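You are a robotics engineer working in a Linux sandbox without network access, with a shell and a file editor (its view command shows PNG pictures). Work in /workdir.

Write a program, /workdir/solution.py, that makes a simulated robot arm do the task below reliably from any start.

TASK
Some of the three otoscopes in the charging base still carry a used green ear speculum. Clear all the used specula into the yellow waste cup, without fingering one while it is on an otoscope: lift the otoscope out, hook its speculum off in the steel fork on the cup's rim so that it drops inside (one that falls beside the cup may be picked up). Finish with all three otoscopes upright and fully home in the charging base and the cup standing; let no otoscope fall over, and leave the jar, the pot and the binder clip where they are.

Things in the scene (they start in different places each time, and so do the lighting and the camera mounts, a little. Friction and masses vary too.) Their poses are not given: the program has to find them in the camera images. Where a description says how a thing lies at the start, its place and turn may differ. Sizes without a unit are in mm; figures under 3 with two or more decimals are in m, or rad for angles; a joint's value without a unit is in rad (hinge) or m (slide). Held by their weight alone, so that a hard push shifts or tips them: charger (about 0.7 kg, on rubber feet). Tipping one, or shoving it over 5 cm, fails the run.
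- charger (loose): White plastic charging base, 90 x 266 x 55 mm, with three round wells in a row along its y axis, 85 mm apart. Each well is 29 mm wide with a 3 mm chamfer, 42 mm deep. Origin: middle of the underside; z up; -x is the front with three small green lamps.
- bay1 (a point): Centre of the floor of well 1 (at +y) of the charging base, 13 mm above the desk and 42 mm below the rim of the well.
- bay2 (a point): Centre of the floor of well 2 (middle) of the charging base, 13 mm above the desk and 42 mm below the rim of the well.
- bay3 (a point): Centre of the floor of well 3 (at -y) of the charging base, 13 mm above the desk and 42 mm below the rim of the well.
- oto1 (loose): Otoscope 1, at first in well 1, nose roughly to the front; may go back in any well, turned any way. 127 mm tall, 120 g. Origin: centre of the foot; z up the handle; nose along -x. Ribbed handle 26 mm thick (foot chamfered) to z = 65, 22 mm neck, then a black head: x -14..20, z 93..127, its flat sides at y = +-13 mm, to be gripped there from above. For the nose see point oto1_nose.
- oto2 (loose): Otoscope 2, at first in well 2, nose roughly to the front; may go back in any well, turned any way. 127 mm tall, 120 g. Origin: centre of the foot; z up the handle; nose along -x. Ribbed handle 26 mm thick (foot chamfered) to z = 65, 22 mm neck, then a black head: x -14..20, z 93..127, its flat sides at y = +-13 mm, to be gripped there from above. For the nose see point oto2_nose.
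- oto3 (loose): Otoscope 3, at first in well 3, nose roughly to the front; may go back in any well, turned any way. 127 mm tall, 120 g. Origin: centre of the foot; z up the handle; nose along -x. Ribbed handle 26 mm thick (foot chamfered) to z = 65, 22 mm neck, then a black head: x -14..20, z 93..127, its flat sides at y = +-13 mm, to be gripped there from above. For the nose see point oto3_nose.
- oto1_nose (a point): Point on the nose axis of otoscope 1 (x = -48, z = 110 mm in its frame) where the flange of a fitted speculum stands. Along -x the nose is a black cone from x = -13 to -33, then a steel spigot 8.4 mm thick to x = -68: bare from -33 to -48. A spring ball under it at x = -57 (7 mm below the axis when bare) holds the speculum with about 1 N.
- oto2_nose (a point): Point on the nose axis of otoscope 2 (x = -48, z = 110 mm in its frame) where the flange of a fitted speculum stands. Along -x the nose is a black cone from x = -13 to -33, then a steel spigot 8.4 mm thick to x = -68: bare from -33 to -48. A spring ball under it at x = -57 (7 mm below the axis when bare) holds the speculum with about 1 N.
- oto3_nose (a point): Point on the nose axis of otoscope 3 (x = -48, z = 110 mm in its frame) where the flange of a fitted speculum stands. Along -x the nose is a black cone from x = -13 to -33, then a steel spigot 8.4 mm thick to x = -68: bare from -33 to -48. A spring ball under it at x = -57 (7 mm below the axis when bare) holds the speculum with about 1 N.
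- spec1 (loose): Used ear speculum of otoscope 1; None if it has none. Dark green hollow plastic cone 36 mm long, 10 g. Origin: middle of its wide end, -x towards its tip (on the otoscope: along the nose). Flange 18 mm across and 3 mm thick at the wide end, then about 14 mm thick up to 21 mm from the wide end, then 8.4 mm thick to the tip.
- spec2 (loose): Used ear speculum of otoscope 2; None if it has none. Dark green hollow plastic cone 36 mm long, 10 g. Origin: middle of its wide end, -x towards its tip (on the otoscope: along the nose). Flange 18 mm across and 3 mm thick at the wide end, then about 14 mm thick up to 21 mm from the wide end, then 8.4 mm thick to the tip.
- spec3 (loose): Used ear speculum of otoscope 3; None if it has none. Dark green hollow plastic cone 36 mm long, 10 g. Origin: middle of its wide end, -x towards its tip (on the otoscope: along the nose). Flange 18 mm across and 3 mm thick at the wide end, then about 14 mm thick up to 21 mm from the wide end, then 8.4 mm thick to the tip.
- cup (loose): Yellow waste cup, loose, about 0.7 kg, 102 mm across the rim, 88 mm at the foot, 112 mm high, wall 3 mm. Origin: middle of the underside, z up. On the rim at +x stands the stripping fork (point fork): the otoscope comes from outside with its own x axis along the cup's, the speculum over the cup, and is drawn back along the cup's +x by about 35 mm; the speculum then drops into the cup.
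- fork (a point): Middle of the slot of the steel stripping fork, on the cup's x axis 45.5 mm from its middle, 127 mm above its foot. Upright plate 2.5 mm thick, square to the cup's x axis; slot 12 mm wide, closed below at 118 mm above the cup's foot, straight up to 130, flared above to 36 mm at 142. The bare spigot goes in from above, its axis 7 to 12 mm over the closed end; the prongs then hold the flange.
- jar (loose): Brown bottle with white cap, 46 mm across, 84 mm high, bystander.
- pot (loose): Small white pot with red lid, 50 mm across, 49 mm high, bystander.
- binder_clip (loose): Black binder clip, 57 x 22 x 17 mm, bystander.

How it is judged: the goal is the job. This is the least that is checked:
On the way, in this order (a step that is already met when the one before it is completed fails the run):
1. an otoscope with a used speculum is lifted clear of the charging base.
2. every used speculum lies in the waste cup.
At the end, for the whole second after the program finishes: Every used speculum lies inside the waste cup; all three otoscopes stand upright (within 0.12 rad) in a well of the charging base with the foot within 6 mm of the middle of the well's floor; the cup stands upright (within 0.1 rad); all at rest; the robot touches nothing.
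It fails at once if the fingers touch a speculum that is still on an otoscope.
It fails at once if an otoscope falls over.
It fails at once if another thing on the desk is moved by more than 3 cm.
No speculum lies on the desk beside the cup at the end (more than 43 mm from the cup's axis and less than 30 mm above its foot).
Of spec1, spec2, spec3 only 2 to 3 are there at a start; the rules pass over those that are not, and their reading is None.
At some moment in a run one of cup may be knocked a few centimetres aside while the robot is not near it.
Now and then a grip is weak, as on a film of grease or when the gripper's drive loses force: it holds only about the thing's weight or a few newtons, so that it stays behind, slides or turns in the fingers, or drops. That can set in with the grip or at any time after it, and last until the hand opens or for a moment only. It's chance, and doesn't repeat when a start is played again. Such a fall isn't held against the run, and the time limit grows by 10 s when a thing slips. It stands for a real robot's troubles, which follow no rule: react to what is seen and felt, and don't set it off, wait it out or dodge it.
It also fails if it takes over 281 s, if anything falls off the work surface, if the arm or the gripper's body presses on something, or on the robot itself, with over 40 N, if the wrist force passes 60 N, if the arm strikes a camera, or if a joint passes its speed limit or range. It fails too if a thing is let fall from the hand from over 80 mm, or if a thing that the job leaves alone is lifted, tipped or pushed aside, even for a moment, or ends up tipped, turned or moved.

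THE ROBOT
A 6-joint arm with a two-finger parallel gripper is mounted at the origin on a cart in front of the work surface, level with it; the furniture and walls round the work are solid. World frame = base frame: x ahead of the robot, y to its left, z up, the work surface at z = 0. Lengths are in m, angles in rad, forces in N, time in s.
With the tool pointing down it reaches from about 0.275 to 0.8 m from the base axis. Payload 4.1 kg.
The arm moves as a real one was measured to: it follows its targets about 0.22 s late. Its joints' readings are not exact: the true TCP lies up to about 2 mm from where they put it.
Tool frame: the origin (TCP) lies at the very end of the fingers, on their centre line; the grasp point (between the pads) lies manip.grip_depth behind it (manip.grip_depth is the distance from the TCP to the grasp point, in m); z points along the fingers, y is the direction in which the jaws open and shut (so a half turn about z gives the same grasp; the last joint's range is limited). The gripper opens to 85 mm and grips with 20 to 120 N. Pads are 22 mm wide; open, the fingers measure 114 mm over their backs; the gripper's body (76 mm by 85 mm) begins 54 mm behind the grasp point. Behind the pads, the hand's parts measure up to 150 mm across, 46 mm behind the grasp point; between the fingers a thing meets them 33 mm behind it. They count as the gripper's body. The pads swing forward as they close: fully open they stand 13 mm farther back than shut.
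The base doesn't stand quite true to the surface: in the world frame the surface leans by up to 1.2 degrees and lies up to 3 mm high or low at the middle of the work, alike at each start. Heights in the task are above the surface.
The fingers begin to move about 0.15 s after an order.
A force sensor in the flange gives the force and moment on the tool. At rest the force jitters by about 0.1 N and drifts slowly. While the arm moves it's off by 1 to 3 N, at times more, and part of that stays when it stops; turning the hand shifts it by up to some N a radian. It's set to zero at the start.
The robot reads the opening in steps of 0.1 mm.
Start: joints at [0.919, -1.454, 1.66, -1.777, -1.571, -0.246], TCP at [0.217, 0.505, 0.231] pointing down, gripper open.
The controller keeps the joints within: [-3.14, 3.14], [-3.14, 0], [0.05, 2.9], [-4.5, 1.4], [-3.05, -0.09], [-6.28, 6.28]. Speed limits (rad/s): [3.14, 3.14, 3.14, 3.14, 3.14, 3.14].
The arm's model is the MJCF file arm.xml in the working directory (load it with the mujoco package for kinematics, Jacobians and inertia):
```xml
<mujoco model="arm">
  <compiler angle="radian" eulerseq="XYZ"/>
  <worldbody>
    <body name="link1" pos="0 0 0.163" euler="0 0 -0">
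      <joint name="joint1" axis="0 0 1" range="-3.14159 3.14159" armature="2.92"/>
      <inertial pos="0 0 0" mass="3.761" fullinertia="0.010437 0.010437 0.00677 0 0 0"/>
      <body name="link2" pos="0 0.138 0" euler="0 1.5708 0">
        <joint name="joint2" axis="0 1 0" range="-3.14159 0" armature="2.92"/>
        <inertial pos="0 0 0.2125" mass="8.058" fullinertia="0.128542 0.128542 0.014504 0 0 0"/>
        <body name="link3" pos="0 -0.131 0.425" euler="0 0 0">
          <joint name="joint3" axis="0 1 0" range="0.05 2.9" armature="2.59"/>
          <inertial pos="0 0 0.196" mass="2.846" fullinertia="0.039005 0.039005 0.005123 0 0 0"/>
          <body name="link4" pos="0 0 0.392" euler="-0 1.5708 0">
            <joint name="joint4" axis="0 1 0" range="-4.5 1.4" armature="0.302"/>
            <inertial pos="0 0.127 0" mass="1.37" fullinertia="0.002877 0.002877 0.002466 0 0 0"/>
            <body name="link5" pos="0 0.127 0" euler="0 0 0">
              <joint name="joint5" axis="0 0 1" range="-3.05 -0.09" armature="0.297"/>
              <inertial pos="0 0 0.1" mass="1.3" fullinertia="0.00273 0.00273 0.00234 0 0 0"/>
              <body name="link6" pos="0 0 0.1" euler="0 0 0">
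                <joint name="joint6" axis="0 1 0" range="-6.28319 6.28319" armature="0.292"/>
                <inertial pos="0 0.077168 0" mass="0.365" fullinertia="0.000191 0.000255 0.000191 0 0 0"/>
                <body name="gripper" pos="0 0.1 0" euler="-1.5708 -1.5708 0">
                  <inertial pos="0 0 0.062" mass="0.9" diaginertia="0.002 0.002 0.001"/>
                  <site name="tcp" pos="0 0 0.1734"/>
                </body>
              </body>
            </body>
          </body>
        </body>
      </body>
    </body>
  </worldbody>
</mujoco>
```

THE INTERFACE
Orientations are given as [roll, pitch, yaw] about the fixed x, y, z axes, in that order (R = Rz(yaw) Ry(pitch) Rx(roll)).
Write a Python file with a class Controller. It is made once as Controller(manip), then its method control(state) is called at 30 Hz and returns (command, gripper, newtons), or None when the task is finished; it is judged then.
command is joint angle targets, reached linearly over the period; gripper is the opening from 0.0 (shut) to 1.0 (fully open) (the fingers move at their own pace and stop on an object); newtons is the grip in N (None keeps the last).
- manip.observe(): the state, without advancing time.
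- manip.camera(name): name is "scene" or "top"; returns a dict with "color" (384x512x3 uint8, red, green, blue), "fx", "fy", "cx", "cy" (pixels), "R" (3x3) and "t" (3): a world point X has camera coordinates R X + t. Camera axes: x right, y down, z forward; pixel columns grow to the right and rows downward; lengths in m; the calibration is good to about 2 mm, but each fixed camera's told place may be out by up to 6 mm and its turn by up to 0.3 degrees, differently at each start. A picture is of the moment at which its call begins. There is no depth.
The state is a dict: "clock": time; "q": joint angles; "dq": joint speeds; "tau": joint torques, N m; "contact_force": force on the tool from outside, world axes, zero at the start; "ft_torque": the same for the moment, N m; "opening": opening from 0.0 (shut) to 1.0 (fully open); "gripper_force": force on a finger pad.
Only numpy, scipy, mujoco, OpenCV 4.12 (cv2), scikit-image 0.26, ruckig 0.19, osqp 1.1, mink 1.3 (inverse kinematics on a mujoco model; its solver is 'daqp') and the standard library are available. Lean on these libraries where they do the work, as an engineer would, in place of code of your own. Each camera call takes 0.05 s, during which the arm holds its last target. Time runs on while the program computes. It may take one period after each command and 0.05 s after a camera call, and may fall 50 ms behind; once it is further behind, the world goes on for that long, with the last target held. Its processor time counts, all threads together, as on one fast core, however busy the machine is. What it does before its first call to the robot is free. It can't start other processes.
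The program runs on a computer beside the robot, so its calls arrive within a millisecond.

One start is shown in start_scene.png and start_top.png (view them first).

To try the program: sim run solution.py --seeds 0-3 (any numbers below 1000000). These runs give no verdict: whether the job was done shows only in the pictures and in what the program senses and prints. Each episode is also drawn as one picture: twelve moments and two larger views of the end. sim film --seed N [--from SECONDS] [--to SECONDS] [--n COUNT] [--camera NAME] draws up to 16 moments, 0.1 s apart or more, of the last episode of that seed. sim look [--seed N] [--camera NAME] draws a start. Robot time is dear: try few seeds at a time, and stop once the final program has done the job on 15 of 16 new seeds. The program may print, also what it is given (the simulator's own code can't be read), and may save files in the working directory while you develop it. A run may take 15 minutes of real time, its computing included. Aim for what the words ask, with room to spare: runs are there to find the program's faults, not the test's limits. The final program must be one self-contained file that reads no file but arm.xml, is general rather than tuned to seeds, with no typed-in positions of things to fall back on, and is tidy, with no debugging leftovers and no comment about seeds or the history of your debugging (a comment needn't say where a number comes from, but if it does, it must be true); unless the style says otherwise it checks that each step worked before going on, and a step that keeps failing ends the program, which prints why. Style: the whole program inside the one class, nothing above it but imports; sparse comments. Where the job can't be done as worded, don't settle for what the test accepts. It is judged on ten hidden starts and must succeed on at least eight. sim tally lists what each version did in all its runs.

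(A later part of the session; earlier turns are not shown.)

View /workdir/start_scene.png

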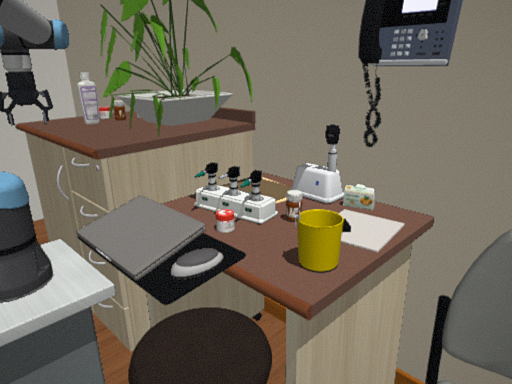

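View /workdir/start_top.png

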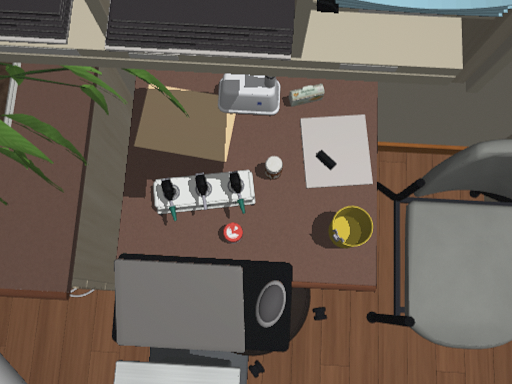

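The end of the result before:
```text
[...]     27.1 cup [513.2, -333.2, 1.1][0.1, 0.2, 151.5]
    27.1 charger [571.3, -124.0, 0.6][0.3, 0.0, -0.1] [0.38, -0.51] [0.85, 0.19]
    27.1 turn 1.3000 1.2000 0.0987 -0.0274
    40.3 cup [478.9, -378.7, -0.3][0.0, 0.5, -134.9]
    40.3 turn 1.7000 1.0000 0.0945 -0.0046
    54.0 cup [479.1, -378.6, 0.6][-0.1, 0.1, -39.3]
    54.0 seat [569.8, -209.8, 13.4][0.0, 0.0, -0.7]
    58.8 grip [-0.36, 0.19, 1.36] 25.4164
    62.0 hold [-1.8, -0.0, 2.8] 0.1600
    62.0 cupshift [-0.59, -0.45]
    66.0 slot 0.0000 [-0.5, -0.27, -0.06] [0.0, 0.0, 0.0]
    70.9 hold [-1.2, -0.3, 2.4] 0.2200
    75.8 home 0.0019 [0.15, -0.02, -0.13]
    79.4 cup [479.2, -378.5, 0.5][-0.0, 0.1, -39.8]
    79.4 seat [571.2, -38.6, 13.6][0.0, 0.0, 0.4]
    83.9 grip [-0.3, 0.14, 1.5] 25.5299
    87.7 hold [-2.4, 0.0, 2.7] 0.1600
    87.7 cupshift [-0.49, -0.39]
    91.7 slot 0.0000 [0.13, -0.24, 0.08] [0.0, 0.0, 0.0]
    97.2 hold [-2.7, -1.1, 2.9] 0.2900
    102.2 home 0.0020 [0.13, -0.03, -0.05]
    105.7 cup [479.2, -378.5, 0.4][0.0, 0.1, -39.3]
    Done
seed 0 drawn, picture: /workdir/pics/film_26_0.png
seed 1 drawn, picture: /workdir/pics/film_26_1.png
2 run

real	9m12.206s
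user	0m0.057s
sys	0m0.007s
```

View /workdir/runs/38514/sheet.jpg

View /workdir/pics/film_26_0.png

```bash
cd /workdir; sim tally | tail -3; python -c "
import numpy as np; np.set_printoptions(suppress=True,linewidth=200,precision=3,threshold=99999)
L=np.load('runs/38514/log.npy'); print(L[(L[:,0]>76.8)&(L[:,0]<80)][::3]);print(L[(L[:,0]>86)&(L[:,0]<88)][::2]);print(L[(L[:,0]>94.7)&(L[:,0]<95.6)]); print(L[(L[:,0]>111.4)&(L[:,0]<113)][::2]);print(L[(L[:,0]>102.3)&(L[:,0]<104)][::2])"
```

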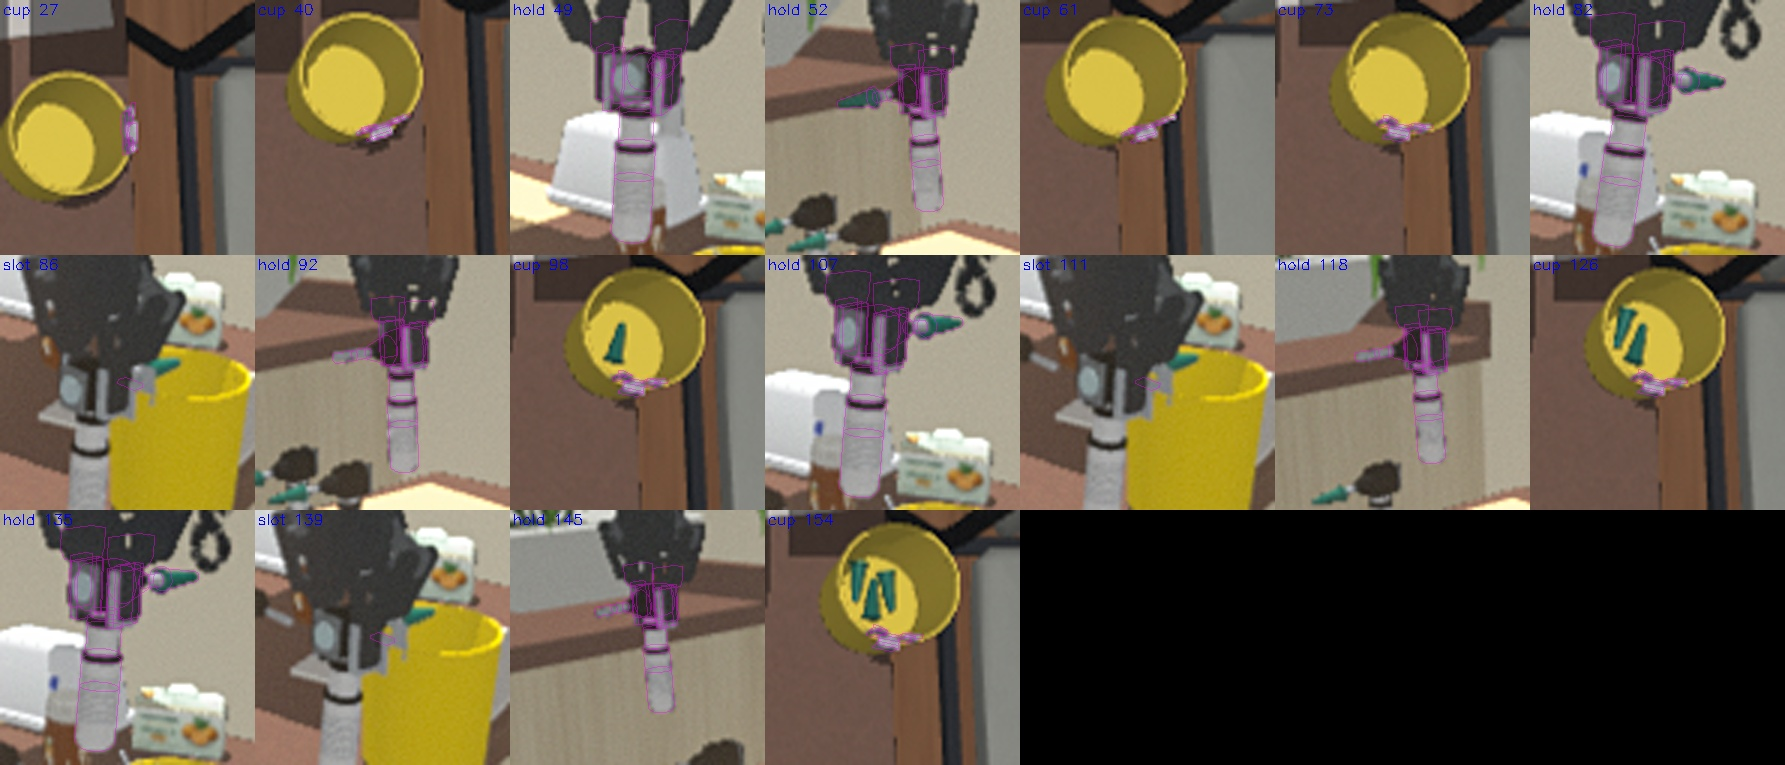

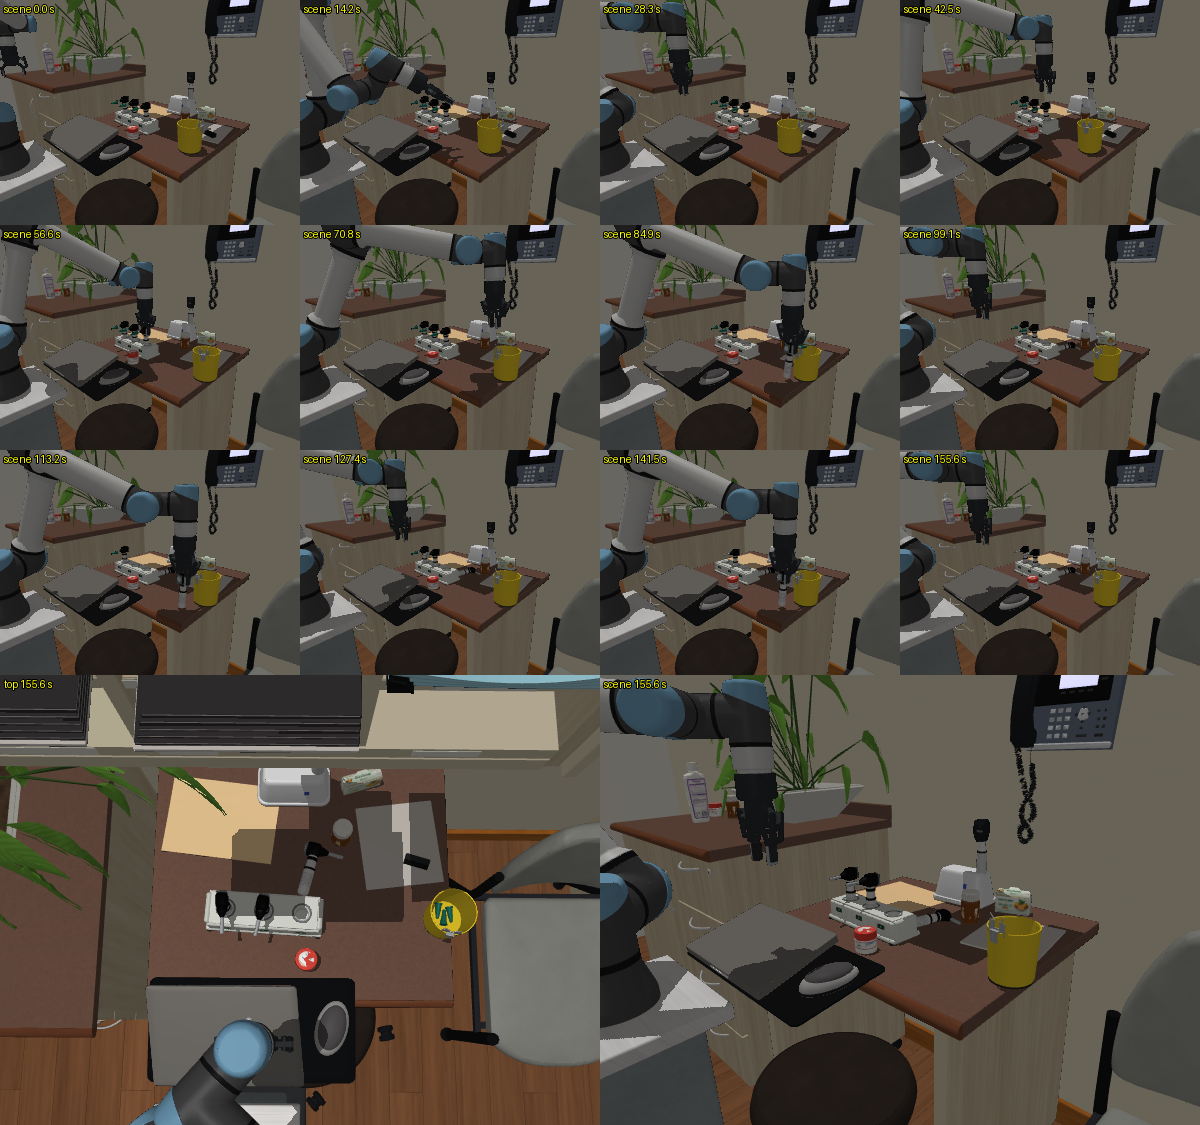

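```text
version 7, dev/ex.py: 4 runs, on seeds 1-2,6,9; peak wrist force 1 N, highest fall 0 mm, largest shift of a thing to be left alone 0 mm
version 8, dev/dbgsol.py: 2 runs, on seeds 0-1; peak wrist force 18 N, highest fall 71 mm, largest shift of a thing to be left alone 0 mm
The program as it stands hasn't run.
[[76.825  3.944 -4.527  0.568 -0.157 -0.149 -0.058 50.946  0.     0.    40.     0.562 -0.161  0.1  ]
 [76.925  4.001 -4.563  0.049 -0.148 -0.142 -0.038 50.946  0.     0.    40.     0.562 -0.161  0.1  ]
 [77.025  3.897 -4.595  0.23  -0.153 -0.145 -0.053 40.28   0.     0.    40.     0.562 -0.161  0.1  ]
 [77.125  3.75  -3.173  4.775  0.352 -0.036 -0.037 25.53  24.246  0.    40.     0.562 -0.161  0.1  ]
 [77.225  3.697 -3.812  1.446  0.006 -0.057 -0.05  25.416 41.699  0.    40.     0.562 -0.161  0.1  ]
 [77.325  3.679 -4.502  0.887 -0.162 -0.163 -0.061 25.416 41.273  0.    40.     0.562 -0.161  0.1  ]
 [77.425  3.782 -3.974  0.526 -0.125 -0.187 -0.053 25.643 17.209  0.    40.     0.562 -0.161  0.1  ]
 [77.525  3.783 -4.256  0.383 -0.119 -0.182 -0.057 25.757 15.606  0.    40.     0.562 -0.161  0.101]
 [77.625  3.796 -4.298 -0.91  -0.126 -0.184 -0.053 25.757 15.43   0.    40.     0.562 -0.161  0.104]
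 [77.725  3.536 -4.487 -1.778 -0.138 -0.135 -0.053 25.757 15.368  0.    40.     0.562 -0.161  0.114]
 [77.825  4.036 -4.342 -2.337 -0.142 -0.149 -0.052 25.757 15.379  0.    40.     0.562 -0.161  0.129]
 [77.925  4.209 -4.508 -2.246 -0.133 -0.126 -0.056 25.757 15.369  0.    40.     0.562 -0.161  0.144]
 [78.025  3.694 -4.992 -1.163 -0.136 -0.118 -0.054 25.757 15.369  0.    40.     0.562 -0.161  0.159]
 [78.125  3.588 -4.166 -1.486 -0.159 -0.156 -0.049 25.757 15.38   0.    40.     0.562 -0.161  0.174]
 [78.225  3.885 -4.285 -2.076 -0.156 -0.167 -0.057 25.757 15.369  0.    40.     0.562 -0.161  0.189]
 [78.325  4.414 -4.911 -2.084 -0.156 -0.172 -0.053 25.757 15.367  0.    40.     0.562 -0.161  0.204]
 [78.425  4.332 -4.336 -1.244 -0.161 -0.157 -0.052 25.757 15.325  0.    40.     0.562 -0.161  0.219]
 [78.525  4.101 -5.416 -1.06  -0.162 -0.161 -0.053 25.757 15.325  0.    40.     0.562 -0.161  0.233]
 [78.625  3.622 -5.049 -1.56  -0.156 -0.158 -0.062 25.757 15.326  0.    40.     0.562 -0.161  0.242]
 [78.725  4.238 -3.82  -0.572 -0.162 -0.154 -0.053 25.757 15.324  0.    40.     0.562 -0.161  0.245]
 [78.825  4.229 -4.508 -0.76  -0.156 -0.161 -0.048 25.757 15.325  0.    40.     0.562 -0.161  0.245]
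 [78.925  4.114 -4.329 -1.409 -0.156 -0.159 -0.053 25.757 15.325  0.    40.     0.561 -0.162  0.245]
 [79.025  3.706 -4.774 -1.295 -0.132 -0.169 -0.054 25.757 15.325  0.    40.     0.561 -0.165  0.245]
 [79.125  4.104 -3.719 -1.677 -0.111 -0.175 -0.048 25.757 15.325  0.    40.     0.559 -0.171  0.245]
 [79.225  3.814 -2.985 -1.827 -0.078 -0.168 -0.054 25.757 15.326  0.    40.     0.557 -0.18   0.245]
 [79.325  4.381 -3.011 -1.386 -0.063 -0.177 -0.047 25.757 15.326  0.    40.     0.553 -0.192  0.245]
 [79.425  5.03  -3.53  -1.235 -0.06  -0.185 -0.055 25.757 15.331  0.    40.     0.549 -0.206  0.245]
 [79.525  4.133 -2.296 -1.145 -0.045 -0.163 -0.046 25.757 15.336  0.    40.     0.545 -0.222  0.245]
 [79.625  3.653 -2.47  -1.749 -0.047 -0.153 -0.023 25.757 15.342  0.    40.     0.541 -0.238  0.245]
 [79.725  2.799 -1.428 -1.772 -0.044 -0.131 -0.026 25.757 15.345  0.    40.     0.536 -0.254  0.245]
 [79.825  2.593 -1.409 -0.936 -0.018 -0.116 -0.019 25.757 15.347  0.    40.     0.532 -0.27   0.245]
 [79.925  2.464  0.771 -0.942  0.003 -0.088 -0.017 25.757 15.347  0.    40.     0.528 -0.285  0.245]]
[[86.008 -6.065 -4.814 -0.15  -0.172  0.202 -0.033 25.757 15.364  0.    40.     0.477 -0.468  0.105]
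 [86.175 -6.296 -4.687 -0.32  -0.165  0.209 -0.038 25.757 15.37   0.    40.     0.477 -0.468  0.105]
 [86.242 -5.582 -4.8   -0.607 -0.184  0.166 -0.031 25.757 15.368  0.    40.     0.476 -0.468  0.105]
 [86.308 -5.816 -5.254 -0.914 -0.182  0.131 -0.023 25.757 15.372  0.    40.     0.474 -0.468  0.105]
 [86.375 -5.663 -5.223 -0.227 -0.201  0.131 -0.015 25.757 15.37   0.    40.     0.472 -0.467  0.105]
 [86.442 -5.698 -5.347  0.107 -0.201  0.138 -0.024 25.757 15.37   0.    40.     0.47  -0.467  0.105]
 [86.508 -5.149 -4.78  -0.468 -0.171  0.135 -0.024 25.757 15.371  0.    40.     0.468 -0.466  0.105]
 [86.575 -5.604 -5.163 -1.079 -0.184  0.148 -0.024 25.757 15.378  0.    40.     0.466 -0.466  0.105]
 [86.642 -5.771 -4.948 -0.989 -0.193  0.154 -0.025 25.757 15.374  0.    40.     0.464 -0.466  0.105]
 [86.708 -5.214 -5.299 -1.221 -0.233  0.053 -0.024 25.757 15.38   0.    40.     0.462 -0.465  0.105]
 [86.775 -5.736 -4.714 -1.413 -0.222  0.061 -0.043 25.757 15.381  0.    40.     0.46  -0.465  0.105]
 [86.842 -5.614 -5.072 -1.131 -0.236  0.062 -0.031 25.757 15.382  0.    40.     0.458 -0.464  0.105]
 [86.908 -5.375 -4.84  -1.015 -0.202  0.073 -0.036 25.757 15.381  0.    40.     0.456 -0.464  0.105]
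 [86.975 -2.268 -5.581 -0.82  -0.28  -0.664 -0.031 25.303 47.738  0.    40.     0.454 -0.464  0.105]
 [87.042 -3.582 -5.722 -1.012 -0.299 -0.378 -0.029 25.303 47.691  0.    40.     0.452 -0.463  0.105]
 [87.108 -3.317 -5.285 -0.684 -0.307 -0.412 -0.029 25.303 47.693  0.    40.     0.45  -0.463  0.105]
 [87.175 -4.1   -4.906 -0.223 -0.284 -0.359 -0.022 25.303 47.694  0.    40.     0.448 -0.462  0.105]
 [87.242 -6.861 -4.517 -0.906 -0.134  0.382 -0.021 25.303 47.873  0.    40.     0.446 -0.462  0.105]
 [87.308 -5.507 -4.649 -0.632 -0.17   0.106 -0.025 25.303 47.861  0.    40.     0.444 -0.462  0.105]
 [87.375 -5.963 -5.098 -0.872 -0.196  0.133 -0.026 25.303 47.974  0.    40.     0.443 -0.461  0.105]
 [87.442 -6.245 -5.133 -1.182 -0.181  0.168 -0.03  25.303 47.947  0.    40.     0.443 -0.461  0.105]
 [87.508 -6.078 -5.264 -1.046 -0.182  0.214 -0.026 25.303 47.912  0.    40.     0.443 -0.461  0.105]
 [87.575 -5.827 -5.507 -1.104 -0.182  0.198 -0.03  25.303 47.911  0.    40.     0.443 -0.461  0.105]
 [87.642 -5.751 -5.345 -1.116 -0.185  0.202 -0.03  25.303 47.911  0.    40.     0.443 -0.461  0.105]
 [87.708 -5.887 -5.128 -1.094 -0.179  0.192 -0.02  25.303 47.91   0.    40.     0.443 -0.461  0.105]
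 [87.775 -5.804 -5.008 -1.013 -0.185  0.185 -0.023 25.303 47.911  0.    40.     0.443 -0.461  0.105]
 [87.842 -5.615 -5.296 -1.208 -0.192  0.18  -0.022 25.303 47.911  0.    40.     0.443 -0.461  0.105]
 [87.908 -5.745 -5.325 -1.295 -0.184  0.18  -0.029 25.303 47.911  0.    40.     0.443 -0.461  0.105]
 [87.975 -5.95  -5.109 -1.151 -0.189  0.181 -0.018 25.303 47.912  0.    40.     0.443 -0.461  0.106]]
[[94.733  3.288 -3.435  5.911  0.193  0.348 -0.07  25.303 48.611  0.    40.     0.562 -0.161  0.148]
 [94.767  3.086 -3.39   5.837  0.19   0.345 -0.058 25.303 48.612  0.    40.     0.562 -0.161  0.148]
 [94.8    2.966 -3.315  6.07   0.19   0.337 -0.065 25.303 48.612  0.    40.     0.562 -0.161  0.148]
 [94.833  2.802 -3.563  5.883  0.189  0.353 -0.073 25.303 48.613  0.    40.     0.562 -0.161  0.148]
 [94.867  3.192 -3.79   5.876  0.189  0.345 -0.067 25.303 48.612  0.    40.     0.562 -0.161  0.148]
 [94.9    2.674 -3.87   5.913  0.195  0.353 -0.066 25.303 48.612  0.    40.     0.562 -0.161  0.148]
 [94.933  2.951 -3.589  5.776  0.202  0.354 -0.055 25.303 48.612  0.    40.     0.562 -0.161  0.148]
 [94.967  3.087 -3.909  5.734  0.2    0.354 -0.071 25.303 48.612  0.    40.     0.562 -0.161  0.148]
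 [95.     2.877 -3.596  5.928  0.192  0.352 -0.061 25.303 48.612  0.    40.     0.562 -0.161  0.148]
 [95.033  2.964 -3.755  5.949  0.194  0.365 -0.062 25.303 48.632  0.    40.     0.562 -0.161  0.147]
 [95.067  2.755 -3.889  6.959  0.227  0.401 -0.056 25.303 48.762  0.    40.     0.562 -0.161  0.147]
 [95.1    2.467 -3.01   8.527  0.315  0.51  -0.07  25.303 49.009  0.    40.     0.562 -0.161  0.146]
 [95.133  2.431 -2.958 11.205  0.423  0.674 -0.074 25.303 49.347  0.    40.     0.562 -0.161  0.146]
 [95.167  1.649 -2.204 14.116  0.559  0.9   -0.075 25.303 49.759  0.    40.     0.562 -0.161  0.145]
 [95.2    1.01  -1.666 17.764  0.744  1.18  -0.08  25.303 50.228  0.6   40.     0.562 -0.161  0.149]
 [95.233  0.008 -1.637 19.9    0.882  1.424 -0.094 25.303 50.569  0.6   40.     0.562 -0.161  0.149]
 [95.267 -0.035 -1.914 17.781  0.831  1.479 -0.089 25.303 50.374  0.6   40.     0.562 -0.161  0.149]
 [95.3    0.345 -2.189 15.288  0.724  1.374 -0.085 25.303 50.154  0.6   40.     0.562 -0.161  0.149]
 [95.333  4.878 -4.309  1.917 -0.061 -0.243 -0.051 26.665  0.     0.6   40.     0.562 -0.161  0.149]
 [95.367  3.873 -4.743 -0.031 -0.154 -0.121 -0.047 31.203  0.     0.6   40.     0.562 -0.161  0.149]
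 [95.4    3.98  -4.383 -0.045 -0.155 -0.141 -0.048 36.082  0.     0.6   40.     0.562 -0.161  0.149]
 [95.433  4.273 -4.495 -0.029 -0.165 -0.146 -0.054 40.961  0.     0.6   40.     0.562 -0.161  0.149]
 [95.467  3.936 -4.347  0.285 -0.155 -0.144 -0.047 45.954  0.     0.6   40.     0.562 -0.161  0.149]
 [95.5    4.009 -4.256  0.593 -0.153 -0.144 -0.057 50.152  0.     0.6   40.     0.562 -0.161  0.149]
 [95.533  3.975 -4.194  0.059 -0.151 -0.149 -0.057 50.946  0.     0.6   40.     0.562 -0.161  0.149]
 [95.567  3.846 -4.267  0.21  -0.158 -0.143 -0.049 50.946  0.     0.6   40.     0.562 -0.161  0.149]]
[[111.433  -6.265  -4.683  -0.835  -0.177   0.198  -0.027  25.416  41.578   0.     40.      0.477  -0.469   0.105]
 [111.6    -6.135  -4.791  -1.047  -0.173   0.191  -0.034  25.416  41.578   0.     40.      0.477  -0.469   0.105]
 [111.667  -6.007  -4.869  -0.952  -0.181   0.189  -0.036  25.416  41.578   0.     40.      0.476  -0.468   0.105]
 [111.733  -5.961  -4.952  -1.503  -0.182   0.172  -0.032  25.416  41.578   0.     40.      0.474  -0.468   0.105]
 [111.8    -5.837  -4.534  -1.068  -0.181   0.168  -0.022  25.416  41.578   0.     40.      0.472  -0.468   0.105]
 [111.867  -5.687  -4.597  -1.35   -0.178   0.181  -0.025  25.416  41.577   0.     40.      0.47   -0.467   0.105]
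 [111.933  -6.125  -5.234  -1.008  -0.17    0.179  -0.022  25.416  41.578   0.     40.      0.468  -0.467   0.105]
 [112.     -5.743  -5.202  -1.475  -0.173   0.186  -0.021  25.416  41.578   0.     40.      0.466  -0.466   0.105]
 [112.067  -5.216  -5.11   -1.049  -0.171   0.178  -0.026  25.416  41.576   0.     40.      0.464  -0.466   0.105]
 [112.133  -5.04   -5.433  -1.013  -0.208   0.067  -0.03   25.416  41.578   0.     40.      0.462  -0.466   0.105]
 [112.2    -5.366  -5.069  -0.954  -0.206   0.084  -0.026  25.416  41.578   0.     40.      0.46   -0.465   0.105]
 [112.267  -5.3    -5.03   -0.894  -0.204   0.086  -0.029  25.416  41.579   0.     40.      0.458  -0.465   0.105]
 [112.333  -5.556  -4.395  -1.203  -0.19    0.087  -0.033  25.416  41.578   0.     40.      0.456  -0.464   0.105]
 [112.4    -5.686  -4.933  -1.888  -0.175   0.161  -0.023  25.416  41.578   0.     40.      0.454  -0.464   0.105]
 [112.467  -5.373  -5.188  -1.056  -0.184   0.178  -0.025  25.416  41.581   0.     40.      0.452  -0.464   0.105]
 [112.533  -5.276  -5.074  -1.44   -0.176   0.168  -0.026  25.416  41.582   0.     40.      0.45   -0.463   0.105]
 [112.6    -5.938  -5.725  -1.16   -0.217   0.186  -0.017  25.416  41.471   0.     40.      0.448  -0.463   0.105]
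 [112.667  -6.094  -5.141  -1.273  -0.184   0.187  -0.025  25.416  41.642   0.     40.      0.446  -0.462   0.105]
 [112.733  -5.964  -5.198  -1.661  -0.186   0.178  -0.025  25.416  41.539   0.     40.      0.444  -0.462   0.105]
 [112.8    -5.786  -4.58   -1.595  -0.173   0.181  -0.027  25.416  41.716   0.     40.      0.443  -0.462   0.105]
 [112.867  -5.509  -4.831  -1.747  -0.165   0.193  -0.027  25.416  41.73    0.     40.      0.443  -0.462   0.105]
 [112.933  -5.638  -4.778  -1.173  -0.162   0.198  -0.024  25.416  41.729   0.     40.      0.443  -0.462   0.105]]
[[102.333   4.327  -4.904   0.287  -0.16   -0.156  -0.058  50.946   0.      0.     40.      0.568  -0.076   0.101]
 [102.4     4.182  -4.803   0.022  -0.171  -0.161  -0.054  49.585   0.      0.     40.      0.568  -0.076   0.101]
 [102.467   4.378  -4.762   0.136  -0.162  -0.158  -0.052  40.28    0.      0.     40.      0.568  -0.076   0.101]
 [102.533   4.17   -4.587  -0.142  -0.166  -0.161  -0.056  30.295   0.      0.     40.      0.568  -0.076   0.101]
 [102.6     3.818  -4.847   1.593  -0.163  -0.068  -0.052  25.416  41.991   0.     40.      0.568  -0.076   0.101]
 [102.667   3.78   -4.76    1.41   -0.168  -0.093  -0.049  25.416  41.99    0.     40.      0.568  -0.076   0.101]
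 [102.733   3.816  -5.277   1.32   -0.174  -0.097  -0.051  25.416  41.99    0.     40.      0.568  -0.076   0.101]
 [102.8     4.072  -4.787   1.341  -0.178  -0.09   -0.059  25.416  41.991   0.     40.      0.568  -0.076   0.101]
 [102.867   4.054  -4.997   1.321  -0.173  -0.089  -0.057  25.416  41.991   0.     40.      0.568  -0.076   0.101]
 [102.933   4.037  -5.061   1.516  -0.172  -0.098  -0.054  25.416  41.99    0.     40.      0.568  -0.076   0.101]
 [103.      3.866  -4.859   1.046  -0.169  -0.096  -0.06   25.416  41.991   0.     40.      0.568  -0.076   0.101]
 [103.067   4.125  -4.655  -0.716  -0.226  -0.223  -0.052  25.416  41.898   0.     40.      0.568  -0.076   0.104]
 [103.133   4.742  -5.02   -1.708  -0.233  -0.276  -0.05   25.416  41.782   0.     40.      0.568  -0.076   0.11 ]
 [103.2     4.639  -4.983  -1.934  -0.232  -0.252  -0.055  25.416  41.78    0.     40.      0.568  -0.076   0.119]
 [103.267   4.395  -4.549  -2.37   -0.171  -0.177  -0.059  25.416  41.759   0.     40.      0.568  -0.076   0.129]
 [103.333   3.529  -4.152  -1.914  -0.176  -0.157  -0.054  25.416  41.756   0.     40.      0.568  -0.076   0.139]
 [103.4     3.868  -5.705  -2.112  -0.183  -0.158  -0.063  25.416  41.756   0.     40.      0.568  -0.076   0.149]
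 [103.467   4.742  -4.823  -2.021  -0.16   -0.17   -0.054  25.416  41.755   0.     40.      0.568  -0.076   0.159]
 [103.533   3.702  -4.636  -2.184  -0.175  -0.163  -0.061  25.416  41.756   0.     40.      0.568  -0.076   0.169]
 [103.6     3.721  -5.459  -2.926  -0.166  -0.162  -0.057  25.416  41.755   0.     40.      0.568  -0.076   0.179]
 [103.667   3.727  -4.158  -2.454  -0.173  -0.16   -0.044  25.416  41.756   0.     40.      0.568  -0.076   0.189]
 [103.733   3.76   -4.115  -2.231  -0.162  -0.164  -0.046  25.416  41.756   0.     40.      0.568  -0.076   0.199]
 [103.8     4.845  -4.371  -1.58   -0.171  -0.163  -0.06   25.416  41.756   0.     40.      0.568  -0.076   0.209]
 [103.867   4.428  -4.611  -1.516  -0.172  -0.161  -0.052  25.416  41.756   0.     40.      0.568  -0.076   0.219]
 [103.933   5.084  -5.264  -1.841  -0.176  -0.164  -0.05   25.416  41.756   0.     40.      0.568  -0.076   0.229]]
```

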